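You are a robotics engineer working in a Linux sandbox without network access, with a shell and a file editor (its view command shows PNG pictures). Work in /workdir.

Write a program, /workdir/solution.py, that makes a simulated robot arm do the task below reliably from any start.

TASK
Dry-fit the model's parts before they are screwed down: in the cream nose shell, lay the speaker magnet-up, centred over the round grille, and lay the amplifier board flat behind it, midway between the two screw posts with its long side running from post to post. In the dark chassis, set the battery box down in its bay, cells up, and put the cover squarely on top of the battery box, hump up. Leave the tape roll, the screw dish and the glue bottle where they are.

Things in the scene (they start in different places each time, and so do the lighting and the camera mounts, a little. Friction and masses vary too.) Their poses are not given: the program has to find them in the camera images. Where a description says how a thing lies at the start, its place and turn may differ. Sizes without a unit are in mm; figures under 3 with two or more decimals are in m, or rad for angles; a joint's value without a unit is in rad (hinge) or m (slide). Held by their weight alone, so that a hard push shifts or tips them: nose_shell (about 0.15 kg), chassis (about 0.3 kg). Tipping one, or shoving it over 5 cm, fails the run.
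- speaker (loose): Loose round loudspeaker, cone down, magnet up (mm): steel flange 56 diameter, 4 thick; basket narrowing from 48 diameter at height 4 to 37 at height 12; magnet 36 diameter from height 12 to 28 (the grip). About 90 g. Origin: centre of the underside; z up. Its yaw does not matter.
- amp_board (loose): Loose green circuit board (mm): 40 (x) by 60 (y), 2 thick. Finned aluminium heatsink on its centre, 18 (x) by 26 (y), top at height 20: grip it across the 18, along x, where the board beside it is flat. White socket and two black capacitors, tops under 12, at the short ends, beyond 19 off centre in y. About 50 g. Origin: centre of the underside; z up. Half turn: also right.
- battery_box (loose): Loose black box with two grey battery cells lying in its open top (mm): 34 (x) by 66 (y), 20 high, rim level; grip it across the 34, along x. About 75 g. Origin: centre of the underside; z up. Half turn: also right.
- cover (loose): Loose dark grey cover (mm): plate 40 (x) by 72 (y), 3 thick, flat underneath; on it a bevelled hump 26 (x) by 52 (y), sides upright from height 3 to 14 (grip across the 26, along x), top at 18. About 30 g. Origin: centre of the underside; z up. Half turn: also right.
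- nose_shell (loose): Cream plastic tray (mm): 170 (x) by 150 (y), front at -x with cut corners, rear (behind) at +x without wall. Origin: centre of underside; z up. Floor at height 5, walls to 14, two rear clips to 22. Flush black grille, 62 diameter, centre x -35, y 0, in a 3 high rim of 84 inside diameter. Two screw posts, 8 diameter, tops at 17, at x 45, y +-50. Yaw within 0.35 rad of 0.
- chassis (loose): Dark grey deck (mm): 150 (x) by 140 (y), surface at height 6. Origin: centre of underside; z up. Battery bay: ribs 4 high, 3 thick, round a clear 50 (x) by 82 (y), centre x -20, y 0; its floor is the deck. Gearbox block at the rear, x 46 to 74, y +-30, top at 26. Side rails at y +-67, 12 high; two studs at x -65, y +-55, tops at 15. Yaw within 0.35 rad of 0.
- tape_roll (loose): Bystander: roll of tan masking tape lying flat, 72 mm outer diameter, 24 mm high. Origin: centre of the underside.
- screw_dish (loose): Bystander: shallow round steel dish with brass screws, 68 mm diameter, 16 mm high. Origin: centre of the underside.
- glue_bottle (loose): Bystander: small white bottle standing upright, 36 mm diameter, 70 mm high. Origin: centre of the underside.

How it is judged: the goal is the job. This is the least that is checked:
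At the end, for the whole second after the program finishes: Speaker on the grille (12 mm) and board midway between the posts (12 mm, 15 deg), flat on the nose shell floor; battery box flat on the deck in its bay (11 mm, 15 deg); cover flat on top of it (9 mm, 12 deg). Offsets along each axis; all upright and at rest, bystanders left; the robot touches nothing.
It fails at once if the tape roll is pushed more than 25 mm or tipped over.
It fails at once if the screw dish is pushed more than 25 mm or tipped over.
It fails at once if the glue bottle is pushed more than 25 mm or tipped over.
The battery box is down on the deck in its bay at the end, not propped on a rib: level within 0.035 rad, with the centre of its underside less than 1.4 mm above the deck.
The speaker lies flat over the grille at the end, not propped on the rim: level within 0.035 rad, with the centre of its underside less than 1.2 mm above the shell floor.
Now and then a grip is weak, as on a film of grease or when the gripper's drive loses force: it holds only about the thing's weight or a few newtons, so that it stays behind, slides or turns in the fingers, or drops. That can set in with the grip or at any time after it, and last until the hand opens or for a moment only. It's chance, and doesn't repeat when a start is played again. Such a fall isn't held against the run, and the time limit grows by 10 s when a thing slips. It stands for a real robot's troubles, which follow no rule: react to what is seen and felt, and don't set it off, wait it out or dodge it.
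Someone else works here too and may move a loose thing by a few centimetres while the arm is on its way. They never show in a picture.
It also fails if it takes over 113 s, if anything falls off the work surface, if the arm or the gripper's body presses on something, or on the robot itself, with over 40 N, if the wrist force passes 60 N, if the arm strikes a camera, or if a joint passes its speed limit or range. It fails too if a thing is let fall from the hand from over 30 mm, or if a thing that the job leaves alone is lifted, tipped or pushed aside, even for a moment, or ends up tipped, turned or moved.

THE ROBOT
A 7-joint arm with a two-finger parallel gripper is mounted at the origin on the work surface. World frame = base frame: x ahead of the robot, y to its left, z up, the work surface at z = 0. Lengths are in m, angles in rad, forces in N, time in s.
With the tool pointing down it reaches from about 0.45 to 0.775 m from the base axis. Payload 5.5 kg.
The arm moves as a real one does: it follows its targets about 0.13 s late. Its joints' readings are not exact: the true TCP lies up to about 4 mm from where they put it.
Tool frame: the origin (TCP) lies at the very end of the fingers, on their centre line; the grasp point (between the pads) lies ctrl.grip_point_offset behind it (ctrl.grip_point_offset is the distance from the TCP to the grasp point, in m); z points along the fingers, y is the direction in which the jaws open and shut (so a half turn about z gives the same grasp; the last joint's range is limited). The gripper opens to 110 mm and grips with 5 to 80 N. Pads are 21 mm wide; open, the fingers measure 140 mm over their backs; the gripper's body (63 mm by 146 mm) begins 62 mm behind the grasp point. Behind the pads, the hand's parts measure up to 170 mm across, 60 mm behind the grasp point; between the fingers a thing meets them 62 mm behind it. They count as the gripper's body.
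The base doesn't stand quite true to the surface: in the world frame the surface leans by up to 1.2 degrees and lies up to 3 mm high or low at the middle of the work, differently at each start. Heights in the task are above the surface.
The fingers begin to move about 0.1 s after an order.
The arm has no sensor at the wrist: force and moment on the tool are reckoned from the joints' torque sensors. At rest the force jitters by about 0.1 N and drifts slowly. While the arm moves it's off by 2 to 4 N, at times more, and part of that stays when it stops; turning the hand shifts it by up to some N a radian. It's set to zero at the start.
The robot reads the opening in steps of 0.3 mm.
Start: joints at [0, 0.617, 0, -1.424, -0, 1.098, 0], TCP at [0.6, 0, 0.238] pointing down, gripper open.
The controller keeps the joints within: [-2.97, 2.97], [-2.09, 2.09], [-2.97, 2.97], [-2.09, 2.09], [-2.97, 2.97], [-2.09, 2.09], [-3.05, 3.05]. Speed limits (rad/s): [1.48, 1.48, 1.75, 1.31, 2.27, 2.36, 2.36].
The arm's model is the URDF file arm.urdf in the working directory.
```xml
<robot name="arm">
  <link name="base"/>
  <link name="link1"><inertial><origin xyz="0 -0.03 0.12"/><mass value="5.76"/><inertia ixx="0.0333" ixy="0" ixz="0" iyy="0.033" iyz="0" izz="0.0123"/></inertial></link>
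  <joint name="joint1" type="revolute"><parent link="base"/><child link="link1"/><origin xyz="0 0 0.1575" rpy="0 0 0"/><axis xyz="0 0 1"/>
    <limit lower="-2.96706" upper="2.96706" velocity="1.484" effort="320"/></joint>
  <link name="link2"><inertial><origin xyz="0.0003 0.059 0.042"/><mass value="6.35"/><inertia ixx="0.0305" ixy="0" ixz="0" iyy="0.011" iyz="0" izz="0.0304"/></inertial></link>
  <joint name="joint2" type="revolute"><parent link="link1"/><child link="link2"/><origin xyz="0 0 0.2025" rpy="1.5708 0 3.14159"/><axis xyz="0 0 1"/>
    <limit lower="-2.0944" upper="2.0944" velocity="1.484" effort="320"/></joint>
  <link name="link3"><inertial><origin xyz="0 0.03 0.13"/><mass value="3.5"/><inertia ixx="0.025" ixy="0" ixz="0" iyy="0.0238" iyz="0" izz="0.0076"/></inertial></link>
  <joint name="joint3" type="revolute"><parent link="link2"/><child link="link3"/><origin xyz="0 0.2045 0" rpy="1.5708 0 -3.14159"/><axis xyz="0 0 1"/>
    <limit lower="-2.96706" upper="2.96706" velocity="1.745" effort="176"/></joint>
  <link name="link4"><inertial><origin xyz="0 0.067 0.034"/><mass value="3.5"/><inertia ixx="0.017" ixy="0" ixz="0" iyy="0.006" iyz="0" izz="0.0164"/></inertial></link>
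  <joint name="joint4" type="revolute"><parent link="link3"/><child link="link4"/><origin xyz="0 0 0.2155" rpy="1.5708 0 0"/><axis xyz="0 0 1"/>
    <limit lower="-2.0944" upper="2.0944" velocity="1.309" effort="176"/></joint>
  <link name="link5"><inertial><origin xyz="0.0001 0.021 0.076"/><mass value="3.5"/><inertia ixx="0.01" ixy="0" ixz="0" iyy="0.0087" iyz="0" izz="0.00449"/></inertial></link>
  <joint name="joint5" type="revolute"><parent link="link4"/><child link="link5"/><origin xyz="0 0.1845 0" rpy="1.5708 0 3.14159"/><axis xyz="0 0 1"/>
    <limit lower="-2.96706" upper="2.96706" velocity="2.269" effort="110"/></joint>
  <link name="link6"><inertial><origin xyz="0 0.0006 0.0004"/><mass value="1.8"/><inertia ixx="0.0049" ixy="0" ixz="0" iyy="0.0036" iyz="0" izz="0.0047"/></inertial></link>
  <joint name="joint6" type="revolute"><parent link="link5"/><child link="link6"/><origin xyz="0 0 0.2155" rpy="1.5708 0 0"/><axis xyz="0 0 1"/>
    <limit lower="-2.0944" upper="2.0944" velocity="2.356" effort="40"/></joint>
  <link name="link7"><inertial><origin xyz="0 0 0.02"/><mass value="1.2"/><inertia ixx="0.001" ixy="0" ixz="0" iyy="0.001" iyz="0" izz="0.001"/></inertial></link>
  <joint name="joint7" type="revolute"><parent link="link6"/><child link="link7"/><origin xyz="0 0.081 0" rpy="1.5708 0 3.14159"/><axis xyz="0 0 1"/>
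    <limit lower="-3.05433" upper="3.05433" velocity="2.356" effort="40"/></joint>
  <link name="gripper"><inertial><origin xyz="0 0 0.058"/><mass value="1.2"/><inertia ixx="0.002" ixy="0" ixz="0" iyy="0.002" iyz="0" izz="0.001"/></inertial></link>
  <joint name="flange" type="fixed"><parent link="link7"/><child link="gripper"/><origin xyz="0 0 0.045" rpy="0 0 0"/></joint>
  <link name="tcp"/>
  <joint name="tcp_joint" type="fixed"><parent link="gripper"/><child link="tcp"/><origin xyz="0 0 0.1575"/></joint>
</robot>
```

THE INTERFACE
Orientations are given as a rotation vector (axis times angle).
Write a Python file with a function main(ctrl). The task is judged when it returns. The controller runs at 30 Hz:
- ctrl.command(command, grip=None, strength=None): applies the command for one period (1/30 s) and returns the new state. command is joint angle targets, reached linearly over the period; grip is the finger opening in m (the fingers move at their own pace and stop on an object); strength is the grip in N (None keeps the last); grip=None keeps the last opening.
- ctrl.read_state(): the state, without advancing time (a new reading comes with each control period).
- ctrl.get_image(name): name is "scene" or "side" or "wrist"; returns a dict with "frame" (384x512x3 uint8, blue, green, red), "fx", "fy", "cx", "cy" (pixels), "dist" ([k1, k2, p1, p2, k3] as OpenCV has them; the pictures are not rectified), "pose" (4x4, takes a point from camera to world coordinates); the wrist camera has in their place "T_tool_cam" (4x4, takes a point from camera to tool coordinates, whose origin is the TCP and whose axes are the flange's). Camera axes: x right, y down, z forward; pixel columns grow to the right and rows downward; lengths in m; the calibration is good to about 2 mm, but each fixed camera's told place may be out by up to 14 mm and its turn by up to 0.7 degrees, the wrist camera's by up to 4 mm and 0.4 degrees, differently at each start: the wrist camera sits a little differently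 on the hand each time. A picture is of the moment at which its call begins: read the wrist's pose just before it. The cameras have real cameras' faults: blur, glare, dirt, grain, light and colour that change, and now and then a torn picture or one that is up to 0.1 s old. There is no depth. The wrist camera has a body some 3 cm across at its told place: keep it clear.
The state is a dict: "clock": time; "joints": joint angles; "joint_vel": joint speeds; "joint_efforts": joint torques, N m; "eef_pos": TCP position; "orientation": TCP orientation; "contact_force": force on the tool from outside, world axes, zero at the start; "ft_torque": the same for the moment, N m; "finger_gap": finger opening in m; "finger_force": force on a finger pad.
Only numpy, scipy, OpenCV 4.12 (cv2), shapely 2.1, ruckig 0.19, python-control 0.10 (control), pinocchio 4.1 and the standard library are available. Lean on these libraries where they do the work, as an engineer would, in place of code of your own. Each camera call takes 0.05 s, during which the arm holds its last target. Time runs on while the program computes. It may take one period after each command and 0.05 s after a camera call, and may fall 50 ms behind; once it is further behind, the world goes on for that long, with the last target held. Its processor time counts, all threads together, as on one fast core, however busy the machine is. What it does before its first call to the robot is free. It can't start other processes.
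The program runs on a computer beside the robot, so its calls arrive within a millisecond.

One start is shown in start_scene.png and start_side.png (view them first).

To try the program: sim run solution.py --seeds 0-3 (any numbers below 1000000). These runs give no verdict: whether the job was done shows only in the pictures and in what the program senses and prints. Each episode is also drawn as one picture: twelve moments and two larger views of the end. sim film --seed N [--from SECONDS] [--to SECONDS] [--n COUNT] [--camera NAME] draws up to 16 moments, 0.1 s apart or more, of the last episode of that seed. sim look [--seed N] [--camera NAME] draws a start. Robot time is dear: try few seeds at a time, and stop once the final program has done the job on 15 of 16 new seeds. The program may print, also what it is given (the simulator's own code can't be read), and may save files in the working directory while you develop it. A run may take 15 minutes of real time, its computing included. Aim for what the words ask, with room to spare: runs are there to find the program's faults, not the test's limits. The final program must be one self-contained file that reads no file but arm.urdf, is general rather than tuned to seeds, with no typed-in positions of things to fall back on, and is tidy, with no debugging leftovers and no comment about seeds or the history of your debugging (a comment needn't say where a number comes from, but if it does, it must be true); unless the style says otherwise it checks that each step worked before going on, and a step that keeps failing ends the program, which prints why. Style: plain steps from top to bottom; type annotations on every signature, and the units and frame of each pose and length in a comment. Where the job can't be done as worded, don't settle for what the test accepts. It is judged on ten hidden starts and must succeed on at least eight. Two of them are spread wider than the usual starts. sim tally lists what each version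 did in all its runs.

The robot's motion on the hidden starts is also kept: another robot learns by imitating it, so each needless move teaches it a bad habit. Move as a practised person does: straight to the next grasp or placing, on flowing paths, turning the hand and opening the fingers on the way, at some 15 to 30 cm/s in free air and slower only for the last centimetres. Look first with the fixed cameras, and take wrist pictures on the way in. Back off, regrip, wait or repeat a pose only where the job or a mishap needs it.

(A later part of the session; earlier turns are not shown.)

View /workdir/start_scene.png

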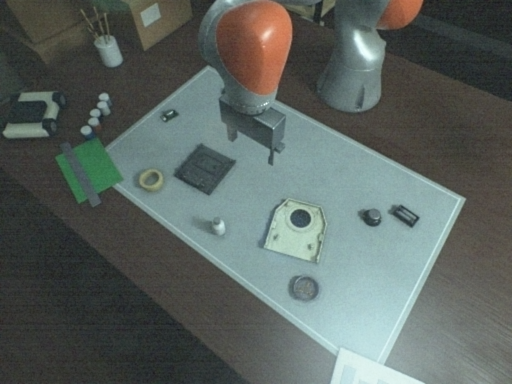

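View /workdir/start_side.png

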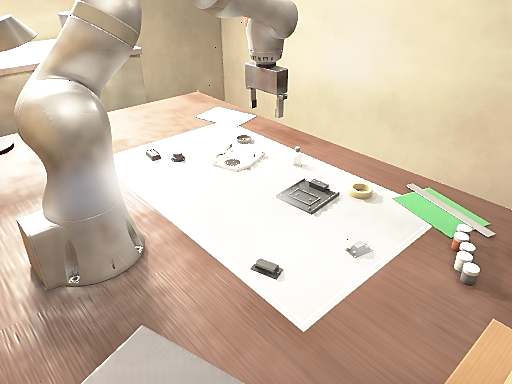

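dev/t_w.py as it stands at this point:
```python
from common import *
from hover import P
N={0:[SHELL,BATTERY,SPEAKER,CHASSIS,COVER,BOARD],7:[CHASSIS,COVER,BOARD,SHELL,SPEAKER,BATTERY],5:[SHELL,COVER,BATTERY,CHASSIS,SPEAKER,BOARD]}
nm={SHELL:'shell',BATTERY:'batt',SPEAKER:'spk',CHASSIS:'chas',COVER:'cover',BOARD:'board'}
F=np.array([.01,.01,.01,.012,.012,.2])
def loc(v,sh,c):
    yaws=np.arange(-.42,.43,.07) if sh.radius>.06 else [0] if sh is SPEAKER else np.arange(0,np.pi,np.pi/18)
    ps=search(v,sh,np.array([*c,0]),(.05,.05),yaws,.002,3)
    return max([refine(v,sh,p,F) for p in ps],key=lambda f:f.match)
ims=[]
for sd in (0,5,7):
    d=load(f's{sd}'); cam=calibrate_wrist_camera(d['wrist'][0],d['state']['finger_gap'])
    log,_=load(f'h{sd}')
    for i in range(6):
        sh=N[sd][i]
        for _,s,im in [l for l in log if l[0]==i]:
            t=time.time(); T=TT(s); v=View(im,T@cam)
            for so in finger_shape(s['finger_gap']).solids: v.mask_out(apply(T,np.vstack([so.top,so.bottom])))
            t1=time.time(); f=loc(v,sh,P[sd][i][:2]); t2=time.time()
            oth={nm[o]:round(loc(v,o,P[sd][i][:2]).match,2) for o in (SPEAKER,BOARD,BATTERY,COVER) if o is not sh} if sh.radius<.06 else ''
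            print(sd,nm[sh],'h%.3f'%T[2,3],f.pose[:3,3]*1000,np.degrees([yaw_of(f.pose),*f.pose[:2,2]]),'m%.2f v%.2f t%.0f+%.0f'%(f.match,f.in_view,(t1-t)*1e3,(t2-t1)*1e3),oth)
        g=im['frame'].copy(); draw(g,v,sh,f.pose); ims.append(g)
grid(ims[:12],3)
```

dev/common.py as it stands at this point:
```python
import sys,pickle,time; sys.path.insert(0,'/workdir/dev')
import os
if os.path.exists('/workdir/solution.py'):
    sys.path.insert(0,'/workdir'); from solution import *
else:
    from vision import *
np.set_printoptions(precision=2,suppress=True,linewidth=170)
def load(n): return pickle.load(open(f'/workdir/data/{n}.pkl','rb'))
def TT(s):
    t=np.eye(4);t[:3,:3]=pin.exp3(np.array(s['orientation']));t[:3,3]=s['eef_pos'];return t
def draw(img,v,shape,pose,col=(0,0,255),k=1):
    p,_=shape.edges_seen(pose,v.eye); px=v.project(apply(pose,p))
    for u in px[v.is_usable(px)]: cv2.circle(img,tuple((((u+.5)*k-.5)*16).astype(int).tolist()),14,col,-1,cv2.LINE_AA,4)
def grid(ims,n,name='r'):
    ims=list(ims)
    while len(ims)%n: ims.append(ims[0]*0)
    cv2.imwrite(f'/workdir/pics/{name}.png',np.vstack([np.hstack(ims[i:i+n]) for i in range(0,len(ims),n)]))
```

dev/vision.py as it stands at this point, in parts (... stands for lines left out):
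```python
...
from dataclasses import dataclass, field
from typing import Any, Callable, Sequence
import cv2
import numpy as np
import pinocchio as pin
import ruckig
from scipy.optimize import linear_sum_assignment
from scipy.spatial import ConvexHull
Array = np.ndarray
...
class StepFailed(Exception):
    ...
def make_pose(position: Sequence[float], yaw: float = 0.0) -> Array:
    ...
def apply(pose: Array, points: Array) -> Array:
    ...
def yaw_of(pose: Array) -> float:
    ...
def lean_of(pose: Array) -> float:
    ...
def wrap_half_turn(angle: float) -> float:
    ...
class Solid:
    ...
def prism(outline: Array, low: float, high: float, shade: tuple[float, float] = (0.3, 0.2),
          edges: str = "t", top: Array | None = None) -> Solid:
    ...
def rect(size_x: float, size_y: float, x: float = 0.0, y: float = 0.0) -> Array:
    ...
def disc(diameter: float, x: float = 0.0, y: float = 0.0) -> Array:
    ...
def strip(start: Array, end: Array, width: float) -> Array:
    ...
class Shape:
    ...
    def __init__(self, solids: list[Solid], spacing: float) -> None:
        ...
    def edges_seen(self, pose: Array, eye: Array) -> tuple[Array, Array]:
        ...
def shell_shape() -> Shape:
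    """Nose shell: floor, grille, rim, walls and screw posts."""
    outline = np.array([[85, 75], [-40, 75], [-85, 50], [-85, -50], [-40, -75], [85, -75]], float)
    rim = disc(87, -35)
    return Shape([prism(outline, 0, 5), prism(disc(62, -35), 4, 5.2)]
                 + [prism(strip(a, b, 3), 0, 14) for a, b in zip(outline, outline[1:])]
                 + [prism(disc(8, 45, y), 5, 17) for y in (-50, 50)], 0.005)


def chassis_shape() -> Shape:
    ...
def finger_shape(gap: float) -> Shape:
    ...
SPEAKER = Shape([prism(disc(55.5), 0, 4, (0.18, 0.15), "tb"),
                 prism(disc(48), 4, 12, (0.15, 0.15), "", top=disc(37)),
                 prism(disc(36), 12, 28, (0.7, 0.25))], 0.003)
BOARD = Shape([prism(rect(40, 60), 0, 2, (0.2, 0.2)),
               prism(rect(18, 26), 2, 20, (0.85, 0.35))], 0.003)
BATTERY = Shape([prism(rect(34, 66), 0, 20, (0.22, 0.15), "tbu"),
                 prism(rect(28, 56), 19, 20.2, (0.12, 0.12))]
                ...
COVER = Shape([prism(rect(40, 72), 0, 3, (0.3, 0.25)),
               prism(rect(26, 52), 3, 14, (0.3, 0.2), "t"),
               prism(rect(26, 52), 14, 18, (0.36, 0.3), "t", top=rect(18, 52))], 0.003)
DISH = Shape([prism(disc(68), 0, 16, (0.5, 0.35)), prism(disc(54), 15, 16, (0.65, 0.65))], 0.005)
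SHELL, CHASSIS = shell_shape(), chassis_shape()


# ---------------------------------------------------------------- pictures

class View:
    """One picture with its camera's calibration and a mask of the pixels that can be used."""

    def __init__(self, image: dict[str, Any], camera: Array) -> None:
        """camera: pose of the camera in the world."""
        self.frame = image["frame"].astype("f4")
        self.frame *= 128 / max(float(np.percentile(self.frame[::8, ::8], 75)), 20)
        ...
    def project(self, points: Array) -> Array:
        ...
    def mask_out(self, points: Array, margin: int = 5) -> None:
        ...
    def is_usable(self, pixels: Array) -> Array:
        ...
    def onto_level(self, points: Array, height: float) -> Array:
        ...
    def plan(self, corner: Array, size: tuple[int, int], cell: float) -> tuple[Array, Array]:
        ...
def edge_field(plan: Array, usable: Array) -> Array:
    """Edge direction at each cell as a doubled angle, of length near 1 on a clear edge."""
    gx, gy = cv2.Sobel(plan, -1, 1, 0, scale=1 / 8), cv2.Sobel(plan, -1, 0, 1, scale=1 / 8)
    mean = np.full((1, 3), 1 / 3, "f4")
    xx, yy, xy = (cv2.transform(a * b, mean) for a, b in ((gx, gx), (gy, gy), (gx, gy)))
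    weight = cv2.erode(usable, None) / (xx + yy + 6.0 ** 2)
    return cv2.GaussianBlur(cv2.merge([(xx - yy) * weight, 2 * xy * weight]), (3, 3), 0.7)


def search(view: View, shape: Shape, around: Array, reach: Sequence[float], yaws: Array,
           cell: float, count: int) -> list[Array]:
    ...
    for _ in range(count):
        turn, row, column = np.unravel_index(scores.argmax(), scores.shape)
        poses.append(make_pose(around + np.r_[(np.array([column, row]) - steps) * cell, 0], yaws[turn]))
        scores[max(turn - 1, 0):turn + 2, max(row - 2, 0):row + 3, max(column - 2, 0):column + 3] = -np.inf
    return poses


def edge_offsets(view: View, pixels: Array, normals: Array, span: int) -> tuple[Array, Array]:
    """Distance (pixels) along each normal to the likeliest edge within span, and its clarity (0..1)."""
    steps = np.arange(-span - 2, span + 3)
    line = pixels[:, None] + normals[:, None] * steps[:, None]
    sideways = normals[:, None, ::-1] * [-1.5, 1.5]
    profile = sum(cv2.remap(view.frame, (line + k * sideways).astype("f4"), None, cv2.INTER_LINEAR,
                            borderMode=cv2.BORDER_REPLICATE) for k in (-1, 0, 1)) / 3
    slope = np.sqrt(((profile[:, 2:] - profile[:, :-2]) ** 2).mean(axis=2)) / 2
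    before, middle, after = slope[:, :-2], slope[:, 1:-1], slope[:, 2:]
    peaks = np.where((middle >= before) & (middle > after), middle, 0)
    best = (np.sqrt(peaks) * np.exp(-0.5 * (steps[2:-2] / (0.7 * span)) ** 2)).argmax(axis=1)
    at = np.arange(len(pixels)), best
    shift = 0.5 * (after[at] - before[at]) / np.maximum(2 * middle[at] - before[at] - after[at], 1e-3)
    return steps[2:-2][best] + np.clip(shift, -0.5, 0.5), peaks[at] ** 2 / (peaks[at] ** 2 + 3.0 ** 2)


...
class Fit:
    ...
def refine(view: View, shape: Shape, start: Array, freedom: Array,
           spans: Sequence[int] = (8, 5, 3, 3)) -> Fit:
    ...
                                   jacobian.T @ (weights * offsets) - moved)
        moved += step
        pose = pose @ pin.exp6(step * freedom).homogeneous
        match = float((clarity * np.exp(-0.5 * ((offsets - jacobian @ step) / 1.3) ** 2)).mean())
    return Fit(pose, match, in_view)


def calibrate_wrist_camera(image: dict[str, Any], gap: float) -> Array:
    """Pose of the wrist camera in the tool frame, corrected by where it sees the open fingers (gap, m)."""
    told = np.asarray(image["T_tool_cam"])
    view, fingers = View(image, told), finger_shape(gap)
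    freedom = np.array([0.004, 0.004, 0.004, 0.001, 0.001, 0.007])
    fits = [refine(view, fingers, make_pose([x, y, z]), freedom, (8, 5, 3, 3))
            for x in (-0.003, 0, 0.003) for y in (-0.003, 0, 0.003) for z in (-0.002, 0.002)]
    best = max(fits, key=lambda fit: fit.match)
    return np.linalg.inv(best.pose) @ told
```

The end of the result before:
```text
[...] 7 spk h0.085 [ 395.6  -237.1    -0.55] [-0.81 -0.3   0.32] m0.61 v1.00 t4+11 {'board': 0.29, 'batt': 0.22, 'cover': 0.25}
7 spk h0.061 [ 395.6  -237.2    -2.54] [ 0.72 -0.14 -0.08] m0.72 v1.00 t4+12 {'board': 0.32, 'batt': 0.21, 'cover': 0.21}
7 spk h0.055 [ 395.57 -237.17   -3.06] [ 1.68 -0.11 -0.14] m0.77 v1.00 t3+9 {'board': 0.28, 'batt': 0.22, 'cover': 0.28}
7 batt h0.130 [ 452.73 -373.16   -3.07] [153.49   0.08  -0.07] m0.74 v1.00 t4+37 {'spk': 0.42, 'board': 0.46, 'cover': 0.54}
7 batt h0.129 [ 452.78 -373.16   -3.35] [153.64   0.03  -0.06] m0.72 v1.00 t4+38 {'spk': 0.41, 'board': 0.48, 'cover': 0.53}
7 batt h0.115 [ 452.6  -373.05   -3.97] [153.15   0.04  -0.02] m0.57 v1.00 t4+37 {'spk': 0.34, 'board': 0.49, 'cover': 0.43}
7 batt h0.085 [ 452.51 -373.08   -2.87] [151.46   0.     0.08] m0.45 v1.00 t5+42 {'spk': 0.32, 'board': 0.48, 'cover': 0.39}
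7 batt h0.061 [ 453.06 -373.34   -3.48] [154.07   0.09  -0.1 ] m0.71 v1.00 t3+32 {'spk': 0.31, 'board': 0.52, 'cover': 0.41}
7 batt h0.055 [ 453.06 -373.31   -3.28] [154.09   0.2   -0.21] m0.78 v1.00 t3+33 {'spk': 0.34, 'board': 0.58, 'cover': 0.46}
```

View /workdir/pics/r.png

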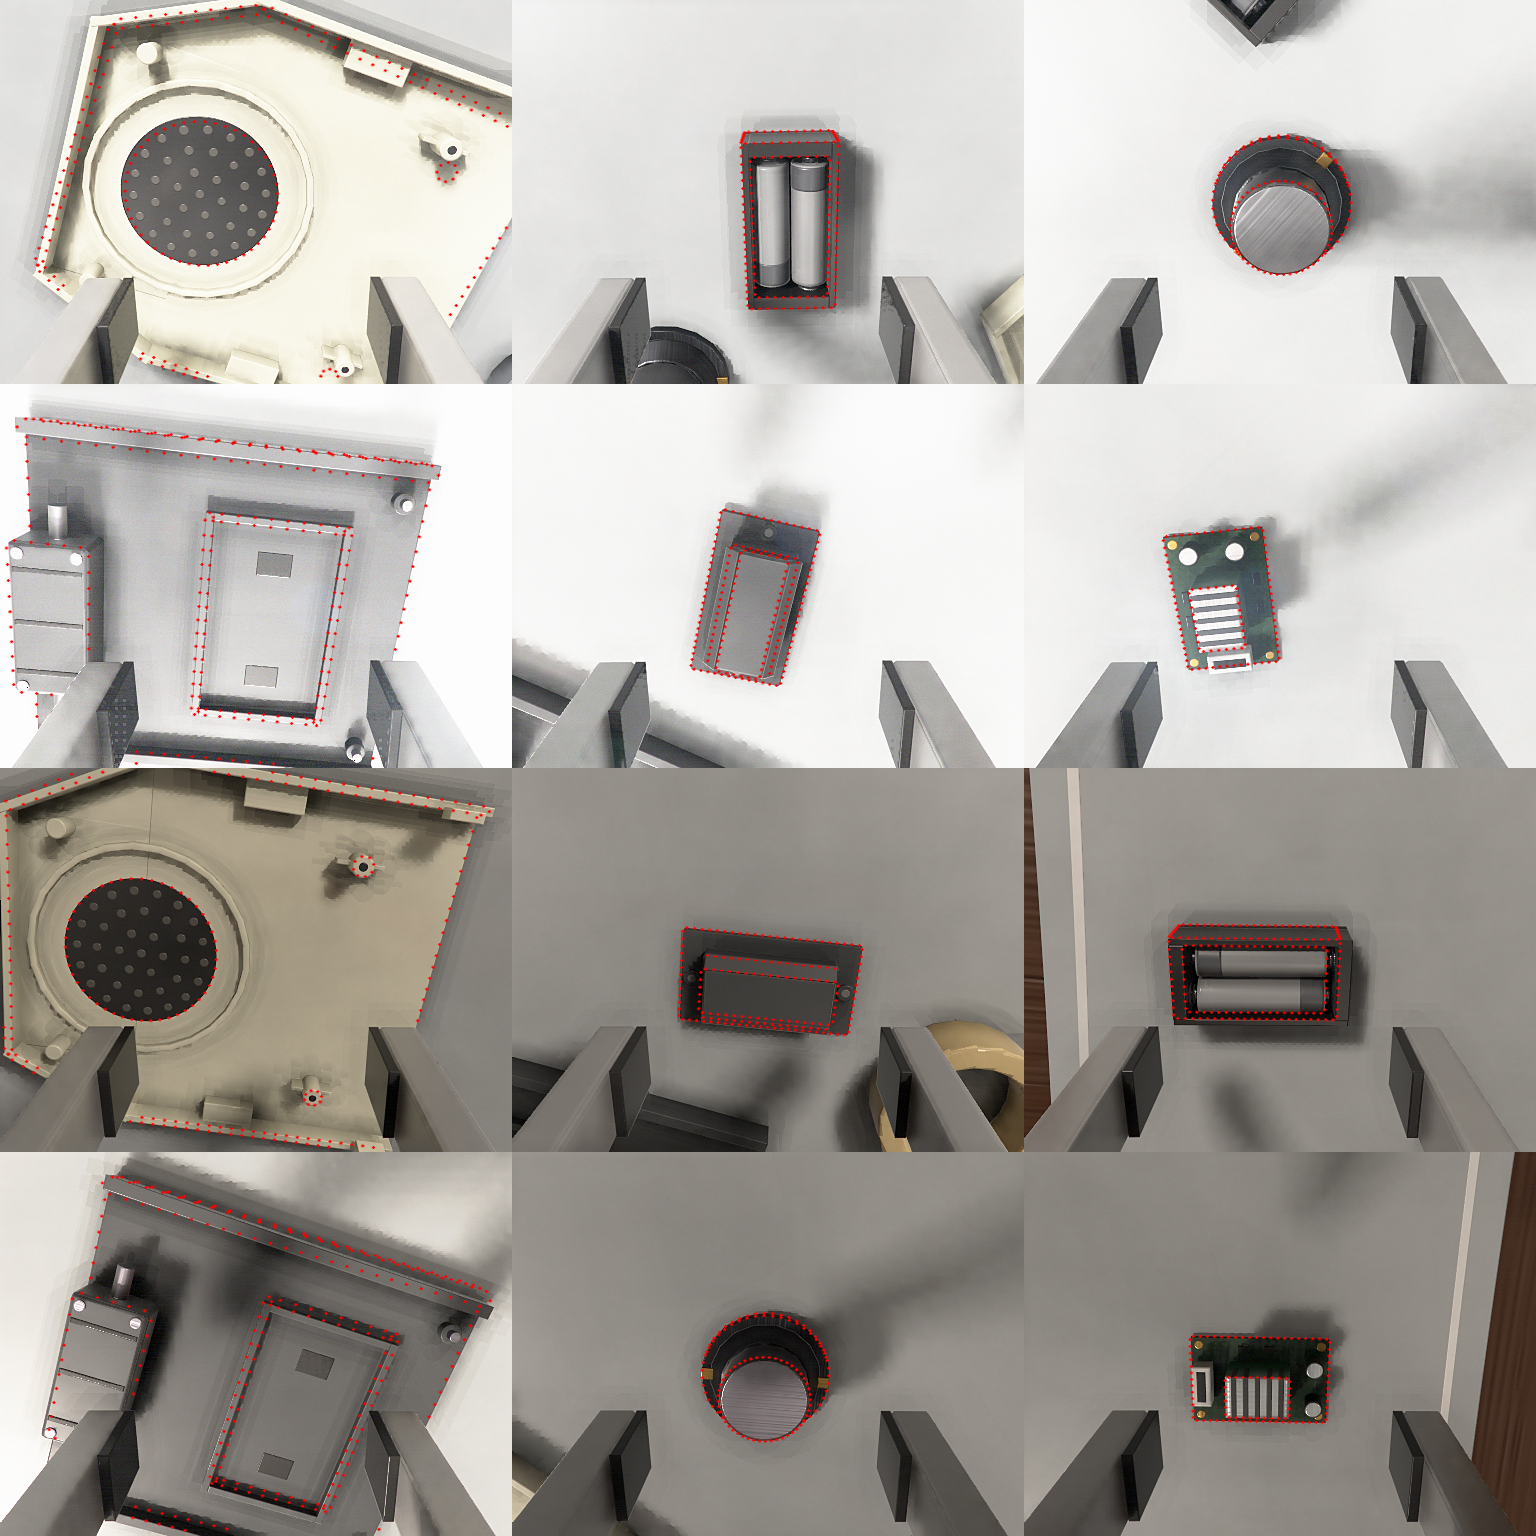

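```bash
cd /workdir; python3 - <<'E'
s=open('dev/vision.py').read()
a=s.index('def edge_offsets'); b=s.index('def calibrate_wrist')
s=s[:a]+'''def edge_slopes(view: View, pixels: Array, normals: Array, span: int) -> Array:
    """Contrast across each edge point, sampled along its normal from -span to span pixels."""
    line = (pixels[:, None] + normals[:, None] * np.arange(-span - 1, span + 2)[:, None]).astype("f4")
    sideways = (normals[:, None, ::-1] * [-1.0, 1.0]).astype("f4")
    profile = sum(cv2.remap(view.frame, line + k * sideways, None, cv2.INTER_LINEAR,
                            borderMode=cv2.BORDER_REPLICATE) for k in (-2, 0, 2))
    change = (profile[:, 2:] - profile[:, :-2]) / 6
    return np.sqrt(cv2.transform(change * change, CHANNEL_MEAN))


def edge_peaks(slopes: Array) -> Array:
    """Clarity (0..1) of the edge at each local maximum of contrast, zero elsewhere."""
    is_peak = slopes >= cv2.dilate(slopes, np.ones((1, 3), np.uint8))
    return np.where(is_peak, slopes / (slopes + HALF_CLEAR), 0).astype("f4")


def likeliest_step(peaks: Array, jacobian: Array) -> Array:
    """Pose change that lays most edge points on edges, by sampling; jacobian: pixels per unit change."""
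    count, span = len(peaks), peaks.shape[1] // 2
    scales, axes = np.linalg.eigh(jacobian.T @ jacobian / count + 4.0 ** 2 * np.eye(6))
    per_pixel = axes / np.sqrt(scales)  # changes that each shift the edges by about a pixel
    shifts = (jacobian @ per_pixel).T.astype("f4")
    rows = np.arange(count) * peaks.shape[1]
    best = np.zeros((1, 6), "f4")
    for spread, blur, keep in ((4.0, 2.0, 12), (1.4, 1.3, 4), (0.6, 0.9, 1)):
        nearness = np.exp(-0.5 * (np.arange(-4, 5) / blur) ** 2)
        padded = np.pad(peaks, ((0, 0), (4, 4)))
        support = np.max([w * padded[:, i:i + peaks.shape[1]] for i, w in enumerate(nearness)], axis=0)
        support[:, [0, -1]] = 0
        samples = SCATTER[:int(400 * np.sqrt(spread))]
        tries = np.vstack([best, np.resize(best, samples.shape) + spread * samples])
        columns = np.clip(tries @ shifts + (span + 0.5), 0, 2 * span).astype(int)
        best = tries[np.argsort(-support.take(columns + rows).sum(axis=1))[:keep]]
    return per_pixel @ best[0]


def fitted_step(slopes: Array, jacobian: Array, moved: Array) -> tuple[Array, float]:
    """Pose change that best lays the edge points on the nearest edges, and how well they then match."""
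    span = slopes.shape[1] // 2
    steps = np.arange(-span, span + 1)
    peaks = edge_peaks(slopes)
    nearest = 1 + (peaks * np.exp(-0.5 * (steps / 2.0) ** 2))[:, 1:-1].argmax(axis=1)
    rows = np.arange(len(slopes))
    before, middle, after = (slopes[rows, nearest + k] for k in (-1, 0, 1))
    offsets = steps[nearest] + np.clip((after - before) / np.maximum(4 * middle - 2 * (before + after), 1e-3), -0.5, 0.5)
    clarity, step = peaks[rows, nearest], np.zeros(6)
    for scale in (2.5, 1.5):
        weights = clarity / (1 + ((offsets - jacobian @ step) / scale) ** 2) ** 2 / 2
        step = np.linalg.solve(jacobian.T * weights @ jacobian + np.eye(6), jacobian.T @ (weights * offsets) - moved)
    return step, float((clarity * np.exp(-0.5 * ((offsets - jacobian @ step) / 1.3) ** 2)).mean())


@dataclass
class Fit:
    """A shape laid over a picture."""
    pose: Array
    match: float    # 0..1, how clearly the edge points in view lie on edges in the picture
    in_view: float  # share of the edge points facing the camera that are not cut off or masked


def refine(view: View, shape: Shape, start: Array, freedom: Array) -> Fit:
    """Move a pose until the shape's edges lie on the picture's.

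    freedom: how far the pose may be expected to move along (m) and about (rad) its own axes.
    """
    pose, moved = start.copy(), np.zeros(6)
    facing, facing_tangents = shape.edges_seen(pose, view.eye)
    match = in_view = 0.0
    for turn in range(3):
        usable = view.is_usable(view.project(apply(pose, facing)))
        points, tangents, in_view = facing[usable], facing_tangents[usable], float(usable.mean())
        if len(points) < 20:
            return Fit(start, 0.0, in_view)
        nudged = points + 1e-4 * np.vstack([np.zeros(3), np.eye(3)])[:, None]
        projected = view.project(apply(pose, nudged))
        pixels, rates = projected[0], (projected[1:] - projected[0]) / 1e-4
        along = np.einsum("anp,na->np", rates, tangents)
        normals = along[:, ::-1] * [-1, 1] / np.linalg.norm(along, axis=1, keepdims=True)
        pull = np.einsum("anp,np->na", rates, normals)
        jacobian = np.c_[pull, np.cross(points, pull)] * freedom
        if turn == 0:
            step = likeliest_step(edge_peaks(edge_slopes(view, pixels, normals, 20)), jacobian)
        else:
            step, match = fitted_step(edge_slopes(view, pixels, normals, 5), jacobian, moved)
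        moved += step
        pose = pose @ pin.exp6(step * freedom).homogeneous
    return Fit(pose, match, in_view)


'''+s[b:]
s=s.replace('''    mean = np.full((1, 3), 1 / 3, "f4")
''','').replace('cv2.transform(a * b, mean)','cv2.transform(a * b, CHANNEL_MEAN)')
s=s.replace('''class View:''','''CHANNEL_MEAN = np.full((1, 3), 1 / 3, "f4")
HALF_CLEAR = 6.0  # grey levels per pixel at which an edge counts as half clear
SCATTER = np.random.default_rng(0).standard_normal((800, 6)).astype("f4")


class View:''')
s=s.replace('''make_pose([x, y, z]), freedom, (8, 5, 3, 3))
            for x in (-0.003, 0, 0.003) for y in (-0.003, 0, 0.003) for z in (-0.002, 0.002)]''','''make_pose([x, y, 0]), freedom)
            for x in (-0.002, 0.002) for y in (-0.003, 0, 0.003)]''')
s=s.replace('''    rim = disc(87, -35)
''','').replace('''prism(disc(62, -35), 4, 5.2)]''','''prism(disc(62, -35), 4, 5.2)]''')
open('dev/vision.py','w').write(s)
E
sed -i 's/oth={.*/oth=""/' dev/t_w.py; export OMP_NUM_THREADS=1 OPENBLAS_NUM_THREADS=1; python3 dev/t_w.py | grep -v h0.129
python3 - <<'E'
import sys; sys.path.insert(0,'dev')
from common import *
for i in range(20):
    d=load(f's{i}'); print(i,*[(calibrate_wrist_camera(im,.1105)-im['T_tool_cam'])[:3,3]*1000 for im in d['wrist'][:2]])
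E
```

```text
0 shell h0.130 [676.22  81.73   6.23] [-19.45  -0.2   -0.44] m0.69 v0.95 t5+75 
0 shell h0.115 [676.3   81.53   6.66] [-19.54  -0.38   0.5 ] m0.55 v0.93 t5+82 
0 shell h0.085 [676.41  81.59   6.34] [-19.57  -0.63   0.37] m0.48 v0.84 t4+78 
0 shell h0.061 [676.52  81.68   6.75] [-19.55  -0.35   0.08] m0.60 v0.68 t4+69 
0 shell h0.055 [676.51  81.79   6.39] [-19.5    0.01  -0.52] m0.69 v0.65 t5+59 
0 batt h0.130 [586.56 252.43   7.92] [136.48   0.05   0.02] m0.63 v1.00 t5+40 
0 batt h0.115 [586.54 252.31   6.52] [136.38  -0.02  -0.07] m0.58 v1.00 t3+37 
0 batt h0.085 [586.34 252.02   5.11] [136.49  -0.2   -0.04] m0.52 v1.00 t4+45 
0 batt h0.061 [586.48 251.96   6.02] [136.48   0.06   0.1 ] m0.59 v1.00 t4+47 
0 batt h0.055 [586.6  252.01   6.94] [136.56   0.18   0.28] m0.62 v1.00 t4+40 
0 spk h0.130 [490.94 232.42   5.19] [0.27 0.87 0.42] m0.62 v1.00 t4+17 
0 spk h0.115 [490.92 232.35   6.39] [ 3.57 -0.77  0.9 ] m0.56 v1.00 t4+16 
0 spk h0.085 [491.07 232.08   6.8 ] [-5.91 -1.05  0.63] m0.49 v1.00 t4+19 
0 spk h0.061 [491.38 231.8    6.75] [ 1.54  0.09 -0.38] m0.56 v1.00 t4+16 
0 spk h0.055 [491.24 231.77   6.49] [-2.69 -0.21 -0.4 ] m0.61 v1.00 t4+17 
0 chas h0.130 [ 576.05 -178.3     1.97] [ 8.85  0.1  -0.78] m0.49 v0.97 t4+74 
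0 chas h0.115 [ 576.16 -177.96    1.08] [ 9.06  0.6  -1.38] m0.42 v0.96 t4+65 
0 chas h0.085 [ 575.73 -179.58   -0.42] [ 9.04 -0.19 -0.82] m0.37 v0.93 t3+66 
0 chas h0.061 [ 576.12 -179.97    0.03] [9.1  0.2  0.98] m0.45 v0.90 t4+74 
0 chas h0.055 [ 575.81 -178.69    2.41] [ 8.86 -0.   -1.05] m0.54 v0.82 t4+72 
0 cover h0.130 [ 592.21 -328.55    0.55] [25.24 -0.09 -0.27] m0.56 v1.00 t4+44 
0 cover h0.115 [ 592.21 -328.68    0.37] [25.22 -0.11 -0.21] m0.49 v1.00 t4+44 
0 cover h0.085 [ 592.04 -328.77    0.39] [25.24 -0.19 -0.09] m0.46 v1.00 t4+39 
0 cover h0.061 [ 592.08 -328.95    1.02] [25.23 -0.06 -0.28] m0.51 v1.00 t3+33 
0 cover h0.055 [ 592.06 -328.98    1.35] [25.24 -0.14 -0.15] m0.55 v1.00 t3+33 
0 board h0.130 [ 388.57 -234.05    1.56] [67.09 -0.1   0.13] m0.81 v1.00 t3+38 
0 board h0.115 [ 388.45 -234.06    0.79] [67.1   0.    0.15] m0.73 v1.00 t4+45 
0 board h0.085 [ 388.35 -234.22    0.41] [66.98  0.27  0.45] m0.63 v1.00 t4+38 
0 board h0.061 [ 388.31 -234.59    1.79] [67.1   0.3   0.12] m0.69 v1.00 t4+46 
0 board h0.055 [ 388.34 -234.75    2.22] [67.16  0.12  0.11] m0.69 v1.00 t4+49 
5 shell h0.130 [473.17 -66.07  -0.1 ] [-8.62 -0.29 -0.9 ] m0.74 v0.94 t4+71 
5 shell h0.115 [473.02 -66.32  -0.06] [-8.74 -0.58  0.22] m0.58 v0.88 t4+72 
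5 shell h0.085 [472.87 -66.47   1.52] [-8.66 -0.44  0.29] m0.46 v0.82 t4+69 
5 shell h0.061 [472.94 -66.35   0.09] [-8.69 -0.54 -0.17] m0.58 v0.81 t4+72 
5 shell h0.055 [472.92 -66.24  -0.05] [-8.62 -0.29 -0.87] m0.71 v0.72 t4+59 
5 cover h0.130 [645.9  292.15   5.01] [84.05  0.11  0.77] m0.55 v1.00 t4+39 
5 cover h0.115 [645.67 292.32   5.66] [84.15 -0.16  0.56] m0.40 v1.00 t4+38 
5 cover h0.085 [646.35 290.73   0.75] [84.1  -0.38  0.19] m0.31 v1.00 t3+38 
5 cover h0.061 [645.59 292.54   6.32] [84.13 -0.44  0.37] m0.40 v1.00 t4+44 
5 cover h0.055 [645.43 292.86   7.35] [83.99 -0.26  0.53] m0.51 v1.00 t3+44 
5 batt h0.130 [379.2  437.58   9.58] [ 5.03 -0.26 -0.16] m0.62 v1.00 t3+31 
5 batt h0.115 [375.15 440.4  -10.04] [ 5.06 -0.44 -0.12] m0.51 v1.00 t3+35 
5 batt h0.085 [377.96 438.19   4.73] [ 4.91 -1.01 -0.09] m0.42 v1.00 t3+40 
5 batt h0.061 [375.4  440.39  -4.99] [ 5.09 -0.35 -0.19] m0.49 v1.00 t4+43 
5 batt h0.055 [375.57 440.39  -3.66] [ 5.32  0.28 -0.02] m0.59 v1.00 t4+35 
5 chas h0.130 [552.15 175.23   4.48] [-18.47  -0.33  -1.45] m0.53 v0.96 t4+58 
5 chas h0.115 [551.98 175.17   4.42] [-18.41  -0.36  -1.5 ] m0.46 v0.95 t4+57 
5 chas h0.085 [551.75 175.08   3.91] [-18.34   0.29  -1.55] m0.39 v0.90 t4+59 
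5 chas h0.061 [551.92 174.96   2.94] [-18.27  -0.04  -0.95] m0.43 v0.82 t4+70 
5 chas h0.055 [552.57 175.14   5.21] [-18.4   -0.84  -0.82] m0.52 v0.78 t4+65 
5 spk h0.130 [ 425.6  -243.95   -2.94] [0.73 0.71 1.22] m0.65 v1.00 t4+15 
5 spk h0.115 [ 425.48 -243.91   -3.36] [-1.2   0.74  1.17] m0.58 v1.00 t3+13 
5 spk h0.085 [ 425.48 -244.24   -1.77] [-2.03  0.17  0.8 ] m0.49 v1.00 t3+12 
5 spk h0.061 [ 425.37 -244.21   -3.18] [ 0.46 -0.13 -0.11] m0.55 v1.00 t4+16 
5 spk h0.055 [ 425.33 -244.06   -3.88] [ 2.49 -0.05 -0.32] m0.62 v1.00 t4+14 
5 board h0.130 [ 308.72 -350.99   -5.14] [88.89  0.22 -0.1 ] m0.79 v1.00 t4+35 
5 board h0.115 [ 308.68 -351.07   -5.6 ] [88.7   0.21  0.04] m0.71 v1.00 t3+32 
5 board h0.085 [ 308.62 -351.37   -5.26] [88.36 -0.08 -0.01] m0.62 v1.00 t3+33 
5 board h0.061 [ 308.57 -351.42   -4.42] [88.82 -0.07 -0.1 ] m0.71 v1.00 t4+41 
5 board h0.055 [ 308.58 -351.58   -4.06] [88.89  0.08 -0.03] m0.77 v1.00 t4+40 
7 chas h0.130 [673.12 138.06   5.63] [12.87 -0.58  0.22] m0.50 v0.95 t3+60 
7 chas h0.115 [673.2  138.08   4.75] [12.72 -0.24  0.03] m0.39 v0.93 t4+69 
7 chas h0.085 [673.19 137.83   3.58] [12.78 -0.35  0.3 ] m0.32 v0.91 t4+67 
7 chas h0.061 [672.71 138.74   5.58] [12.68 -0.55 -0.26] m0.39 v0.77 t4+65 
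7 chas h0.055 [672.69 138.91   6.07] [12.79 -0.53 -0.3 ] m0.48 v0.76 t4+62 
7 cover h0.130 [574.56 253.6    6.55] [87.45  0.27  0.27] m0.59 v1.00 t4+45 
7 cover h0.115 [574.5  253.33   6.6 ] [87.59  0.27  0.13] m0.48 v1.00 t3+42 
7 cover h0.085 [574.41 253.03   6.75] [87.32  0.31 -0.37] m0.36 v1.00 t4+45 
7 cover h0.061 [574.43 254.18   8.18] [87.4   0.26  0.08] m0.44 v0.96 t4+46 
7 cover h0.055 [574.38 254.2    7.58] [87.41  0.18  0.01] m0.59 v0.96 t4+44 
7 board h0.130 [355.59 436.3    9.14] [88.67 -0.12 -0.31] m0.74 v1.00 t4+42 
7 board h0.115 [355.08 435.04   5.6 ] [88.56 -0.14  0.26] m0.68 v1.00 t3+30 
7 board h0.085 [354.97 434.82   4.53] [88.73 -0.12  0.05] m0.55 v1.00 t3+31 
7 board h0.061 [355.25 436.05   7.45] [88.51 -0.29 -0.11] m0.68 v0.98 t3+43 
7 board h0.055 [355.44 436.57   8.81] [88.8  -0.53 -0.2 ] m0.70 v0.96 t5+43 
7 shell h0.130 [574.97 -81.59   2.44] [-11.06  -0.8   -0.84] m0.72 v0.90 t5+72 
7 shell h0.115 [574.98 -81.74   1.95] [-11.17  -0.79  -0.66] m0.58 v0.87 t4+65 
7 shell h0.085 [575.06 -82.36   1.56] [-11.37  -0.27   1.08] m0.47 v0.80 t4+65 
7 shell h0.061 [575.07 -82.04   2.38] [-11.12  -0.83  -0.88] m0.63 v0.65 t4+64 
7 shell h0.055 [575.13 -82.08   2.34] [-11.06  -0.54  -0.93] m0.70 v0.61 t4+60 
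7 spk h0.130 [ 395.44 -236.98   -3.89] [-4.02  1.04 -0.96] m0.65 v1.00 t4+14 
7 spk h0.115 [ 395.51 -237.08   -4.01] [-3.83  0.75 -0.71] m0.58 v1.00 t4+19 
7 spk h0.085 [ 395.62 -237.08   -1.85] [-1.62 -0.4   1.28] m0.48 v1.00 t4+18 
7 spk h0.061 [ 395.59 -237.18   -2.62] [ 1.04 -0.33 -0.16] m0.52 v1.00 t4+17 
7 spk h0.055 [ 395.57 -237.15   -3.1 ] [ 0.29 -0.09 -0.17] m0.59 v1.00 t4+15 
7 batt h0.130 [ 452.86 -373.21   -2.79] [153.94   0.29  -0.23] m0.55 v1.00 t4+42 
7 batt h0.115 [ 452.84 -373.15   -4.08] [154.04   0.16  -0.11] m0.46 v1.00 t4+39 
7 batt h0.085 [ 452.91 -372.98   -6.19] [154.25   0.24  -0.01] m0.40 v1.00 t4+45 
7 batt h0.061 [ 453.   -373.29   -3.48] [154.02   0.17  -0.24] m0.51 v1.00 t4+47 
7 batt h0.055 [ 452.92 -373.13   -3.61] [154.03   0.36  -0.33] m0.58 v1.00 t4+40 
0 [-2.46 -0.69  1.53] [-2.45 -0.7   1.53]
1 [-1.72 -4.53  1.01] [-1.71 -4.55  1.01]
2 [-3.35 -0.66 -0.28] [-3.36 -0.66 -0.29]
3 [-0.04 -1.61  1.84] [-0.04 -1.61  1.83]
4 [ 0.27 -1.89 -2.99] [ 0.27 -1.9  -2.99]
5 [ 2.41 -0.37 -1.63] [ 2.41 -0.37 -1.62]
6 [-0.26 -0.41  3.21] [-0.26 -0.43  3.26]
7 [-0.45 -2.88  1.09] [-0.45 -2.87  1.09]
8 [-1.3  -2.5   0.97] [-1.29 -2.49  0.98]
9 [-0.27  0.11  1.25] [-0.27  0.11  1.25]
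10 [-2.76 -4.37 -1.65] [-2.76 -4.37 -1.65]
11 [-3.59 -0.13 -1.02] [-3.59 -0.13 -1.02]
12 [ 1.21 -1.83  2.71] [ 1.2  -1.83  2.7 ]
13 [-0.32  0.69  1.92] [-0.32  0.69  1.92]
14 [-1.95 -0.73  1.01] [-1.95 -0.72  1.02]
15 [ 0.49 -5.27  2.69] [ 0.49 -5.27  2.69]
16 [-2.27 -2.09  2.49] [-2.28 -2.07  2.48]
17 [ 2.14 -1.65  2.58] [ 2.14 -1.65  2.58]
18 [-2.46 -0.69  3.07] [-2.46 -0.69  3.07]
19 [-1.37 -3.28  0.15] [-1.37 -3.28  0.15]
```

```bash
cd /workdir; export OMP_NUM_THREADS=1 OPENBLAS_NUM_THREADS=1; cat > dev/t_b.py <<'E'
from common import *
import vision
N={0:[SHELL,BATTERY,SPEAKER,CHASSIS,COVER,BOARD],7:[CHASSIS,COVER,BOARD,SHELL,SPEAKER,BATTERY],5:[SHELL,COVER,BATTERY,CHASSIS,SPEAKER,BOARD]}
nm={SHELL:'shell',BATTERY:'batt',SPEAKER:'spk',CHASSIS:'chas',COVER:'cover',BOARD:'board'}
G={0:[(676.4,81.7,6.3,-19.5),(586.5,252.1,7,136.5),(491.2,232,6.3,0),(576,-178.5,2.2,8.9),(592.1,-328.8,1,25.2),(388.4,-234.4,1.8,67.1)],
5:[(473,-66.2,0,-8.7),(645.6,292.5,6.2,84),(379,437.6,9.5,5),(552.3,175.2,4.6,-18.4),(425.4,-244,-3.4,0),(308.6,-351.3,-4.5,88.8)],
7:[(673,138.5,5.8,12.8),(574.5,253.9,7,87.4),(355.5,436.4,9,88.7),(575,-81.9,2.4,-11),(395.5,-237,-3.4,0),(452.9,-373.2,-3.2,154)]}
D=[]
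for sd in (0,5,7):
    d=load(f's{sd}'); cam=calibrate_wrist_camera(d['wrist'][0],d['state']['finger_gap'])
    log,_=load(f'h{sd}')
    for i in range(6):
        for k,(_,s,im) in enumerate([l for l in log if l[0]==i]):
            if k==1: continue
            T=TT(s); v=View(im,T@cam)
            for so in finger_shape(s['finger_gap']).solids: v.mask_out(apply(T,np.vstack([so.top,so.bottom])))
            g=G[sd][i]; D.append((N[sd][i],v,make_pose(np.array(g[:3])/1000,np.radians(g[3])),k in(0,5),im))
F=np.array([.01,.01,.01,.012,.012,.2])
def loc(v,sh,c):
    yaws=np.arange(-.42,.43,.07) if sh.radius>.06 else [0] if sh is SPEAKER else np.arange(0,np.pi,np.pi/18)
    ps=search(v,sh,c,(.05,.05),yaws,.002,3)
    return max([refine(v,sh,p,F) for p in ps],key=lambda f:f.match)
if __name__=='__main__':
  for hc in (6,15,40):
    vision.HALF_CLEAR=hc; R={}
    for sh,v,g,_,_ in D:
        ft=refine(v,sh,g,F)
        for dz in(-.01,.01):
            f=loc(v,sh,g[:3,3]+[.01,.02,dz*(.6 if sh.radius>.06 else 1)]); e=(f.pose-g)[:3,3]*1000
            bad=np.hypot(*e[:2])>2 or abs(e[2])>4
            R.setdefault(nm[sh],[]).append((bad,bad and f.match>ft.match,f.match))
    print(hc,{k:(int(sum(x[0] for x in r)),int(sum(x[1] for x in r)),round(min(x[2] for x in r),2)) for k,r in R.items()})
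  ims=[]
  vision.HALF_CLEAR=10
  for sh,v,g,st,im in D[4::5]:
    if sh in(SHELL,BOARD): continue
    f=refine(v,sh,g,F); k=1.2 if sh is CHASSIS else 2.4
    I=cv2.resize((255*(im['frame']/255)**.7).astype('u1'),None,fx=k,fy=k,interpolation=cv2.INTER_CUBIC); draw(I,v,sh,f.pose,k=k)
    ims.append((nm[sh],cv2.getRectSubPix(I,(560,460),tuple((v.project(g[:3,3]+[0,0,.01])*k).tolist()))))
  grid([i for _,i in sorted(ims,key=lambda x:x[0])],3)
E
python3 dev/t_b.py
```

View /workdir/pics/r.png

```text
6 {'shell': (2, 0, 0.42), 'batt': (6, 0, 0.39), 'spk': (0, 0, 0.47), 'chas': (4, 2, 0.32), 'cover': (0, 0, 0.32), 'board': (2, 2, 0.55)}
15 {'shell': (1, 0, 0.29), 'batt': (6, 0, 0.24), 'spk': (0, 0, 0.32), 'chas': (8, 6, 0.2), 'cover': (0, 0, 0.21), 'board': (2, 2, 0.39)}
40 {'shell': (0, 0, 0.18), 'batt': (4, 0, 0.13), 'spk': (0, 0, 0.18), 'chas': (8, 5, 0.1), 'cover': (0, 0, 0.11), 'board': (1, 1, 0.22)}
```

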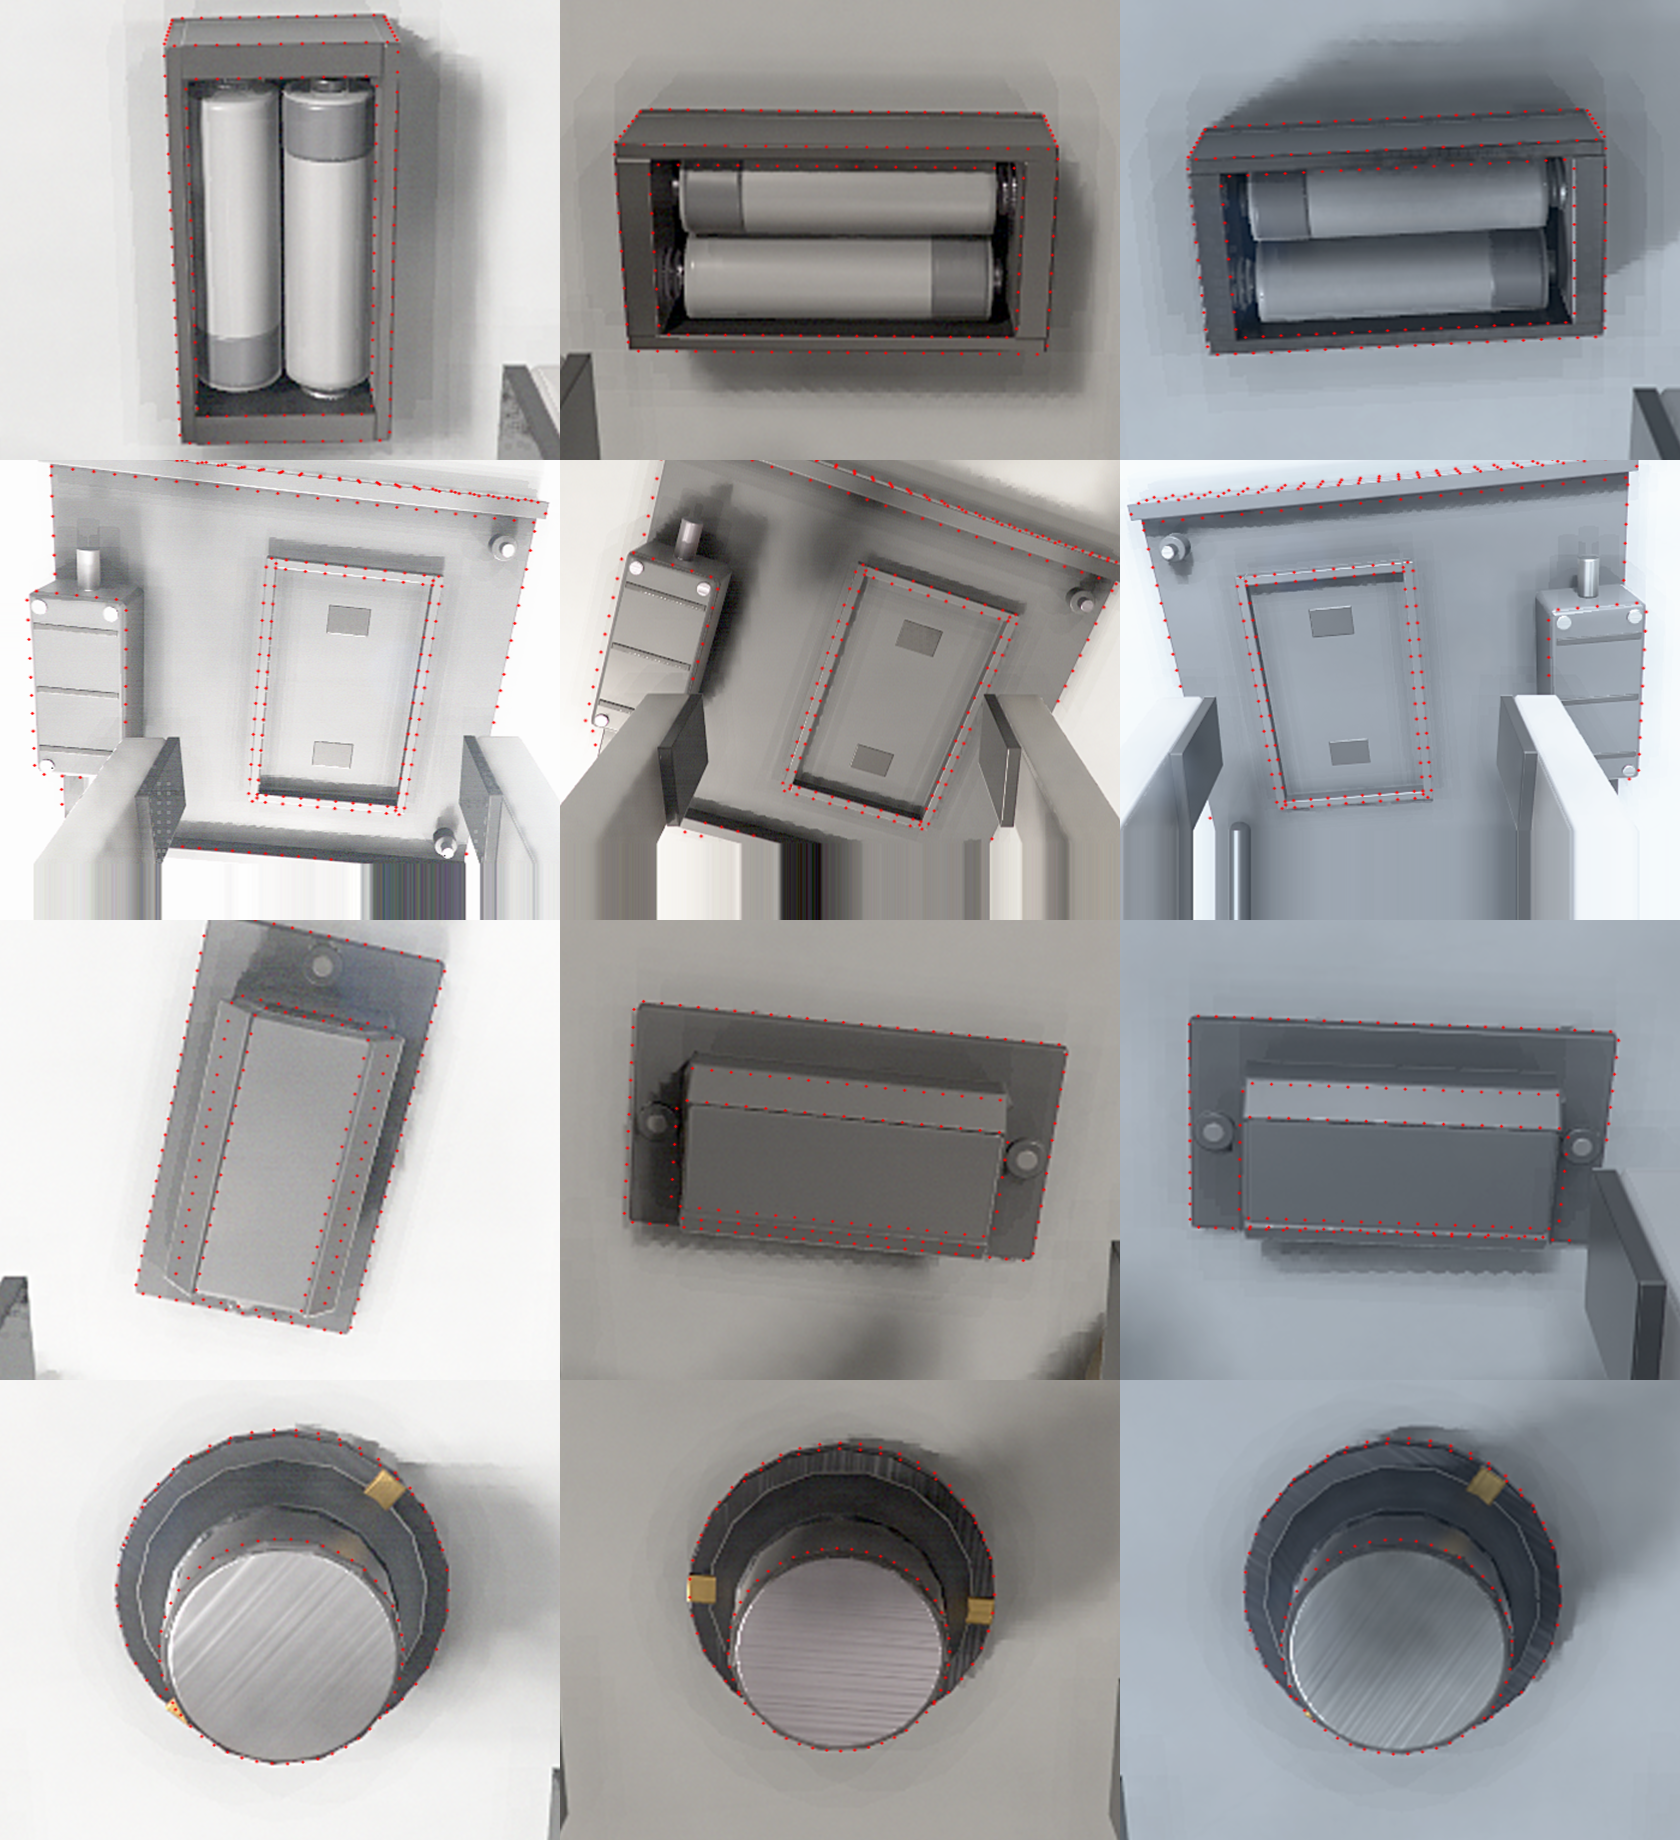

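```bash
cd /workdir; export OMP_NUM_THREADS=1 OPENBLAS_NUM_THREADS=1; cat > dev/t_dim.py <<'E'
from t_b import *
import vision; vision.HALF_CLEAR=8
def cover(p): return Shape([prism(rect(40, 72), 0, 3),prism(rect(26, p[0]), 3, p[1]),prism(rect(26, p[0]), p[1], 18, top=rect(p[2], p[3]))], 0.003)
def spk(p): return Shape([prism(disc(55.7), 0, 4,edges="tb"),prism(disc(48), 4, 12,edges="", top=disc(37)),prism(disc(36), 12, p[1],edges=""),prism(disc(p[0]),p[1],28)], 0.003)
def batt(p): return Shape([prism(rect(34, 66), 0, 20, edges="tbu"),prism(rect(p[0], p[1]), 19, 20.2)],.003)
def chas(p): return Shape([prism(rect(150, 140), 0, 6)]
                 + [prism(rect(3, 88, x), 6, 10) for x in (-46.5, 6.5)]
                 + [prism(rect(50, 3, -20, y), 6, 10) for y in (-42.5, 42.5)]
                 + [prism(rect(p[0], p[1], 0, y), 0, 12) for y in (-67, 67)]
                 + [prism(rect(p[4], p[5], -20, y), 6, 6.4) for y in (-p[6], p[6])]
                 + [prism(rect(p[2], p[3], 60), 6, 26)], 0.005)
def shell(p):
    o = np.array([[85, p[0]], [p[1], p[0]], [p[2], p[3]], [p[2], -p[3]], [p[1], -p[0]], [85, -p[0]]], float)
    return Shape([prism(o, 0, 5), prism(disc(p[5], -35), 4, 5.2)]
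                 + [prism(strip(a, b, p[4]), 0, 14) for a, b in zip(o, o[1:])]
                 + [prism(disc(8, 45, y), 5, 17) for y in (-50, 50)], 0.005)
for sh,fn,p in ((COVER,cover,[52,14,18,52]),(SPEAKER,spk,[35,27]),(BATTERY,batt,[28,56]),(CHASSIS,chas,[150,6,28,60,14,10,22]),(SHELL,shell,[75,-40,-85,50,3,62])):
    S=[(v,g) for s,v,g,st,_ in D if s is sh and st]; p=np.array(p,float)
    def ev(p):
        m=fn(p); return [refine(v,m,g,F*[.2,.2,.3,1,1,.1]) for v,g in S]
    best=np.mean([f.match for f in ev(p)]); print(nm[sh],best)
    for st in (1,1,.5,.5):
        for k in range(len(p)):
            for sg in(-1,1):
                q=p.copy();q[k]+=sg*st; m=np.mean([f.match for f in ev(q)])
                if m>best: best,p=m,q
    print(p,best,[f.pose[:3,3]*1000 for f in ev(p)])
E
python3 dev/t_dim.py
```

```text
cover 0.5086810270353108
[51.  12.  18.5 50. ] 0.5516908650238654 [array([ 592.17, -328.44,    0.59]), array([ 592.  , -328.85,    1.05]), array([645.95, 292.44,   6.38]), array([645.63, 292.86,   7.73]), array([574.34, 253.78,   7.79]), array([574.19, 254.28,   8.07])]
spk 0.6251007229479242
[33.5 25. ] 0.6886831518704537 [array([491.07, 232.28,   6.57]), array([491.18, 231.77,   7.01]), array([ 425.39, -244.01,   -3.59]), array([ 425.27, -243.95,   -3.89]), array([ 395.35, -236.91,   -3.02]), array([ 395.41, -237.05,   -3.21])]
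batt 0.5491944156049077
[29. 56.] 0.5611847600249761 [array([586.6 , 252.36,   7.84]), array([587.02, 252.17,   7.91]), array([379.16, 437.67,   8.76]), array([379.02, 437.77,   8.39]), array([ 452.78, -373.13,   -3.39]), array([ 452.88, -373.08,   -3.93])]
chas 0.44808404076355046
[150.    4.5  27.   57.5  14.    9.   25. ] 0.5302128252280934 [array([ 576.05, -178.57,    2.8 ]), array([ 575.62, -178.97,    2.69]), array([552.31, 175.47,   4.87]), array([552.3 , 175.47,   4.25]), array([672.97, 139.13,   6.72]), array([672.66, 139.45,   6.84])]
shell 0.6673629119728527
[ 75.  -37.  -85.   49.5   3.   62.5] 0.7028586671085889 [array([676.23,  81.72,   6.22]), array([676.47,  81.78,   6.29]), array([473.15, -66.07,  -0.15]), array([472.86, -66.23,  -0.07]), array([574.98, -81.58,   2.43]), array([575.03, -82.05,   2.26])]
```

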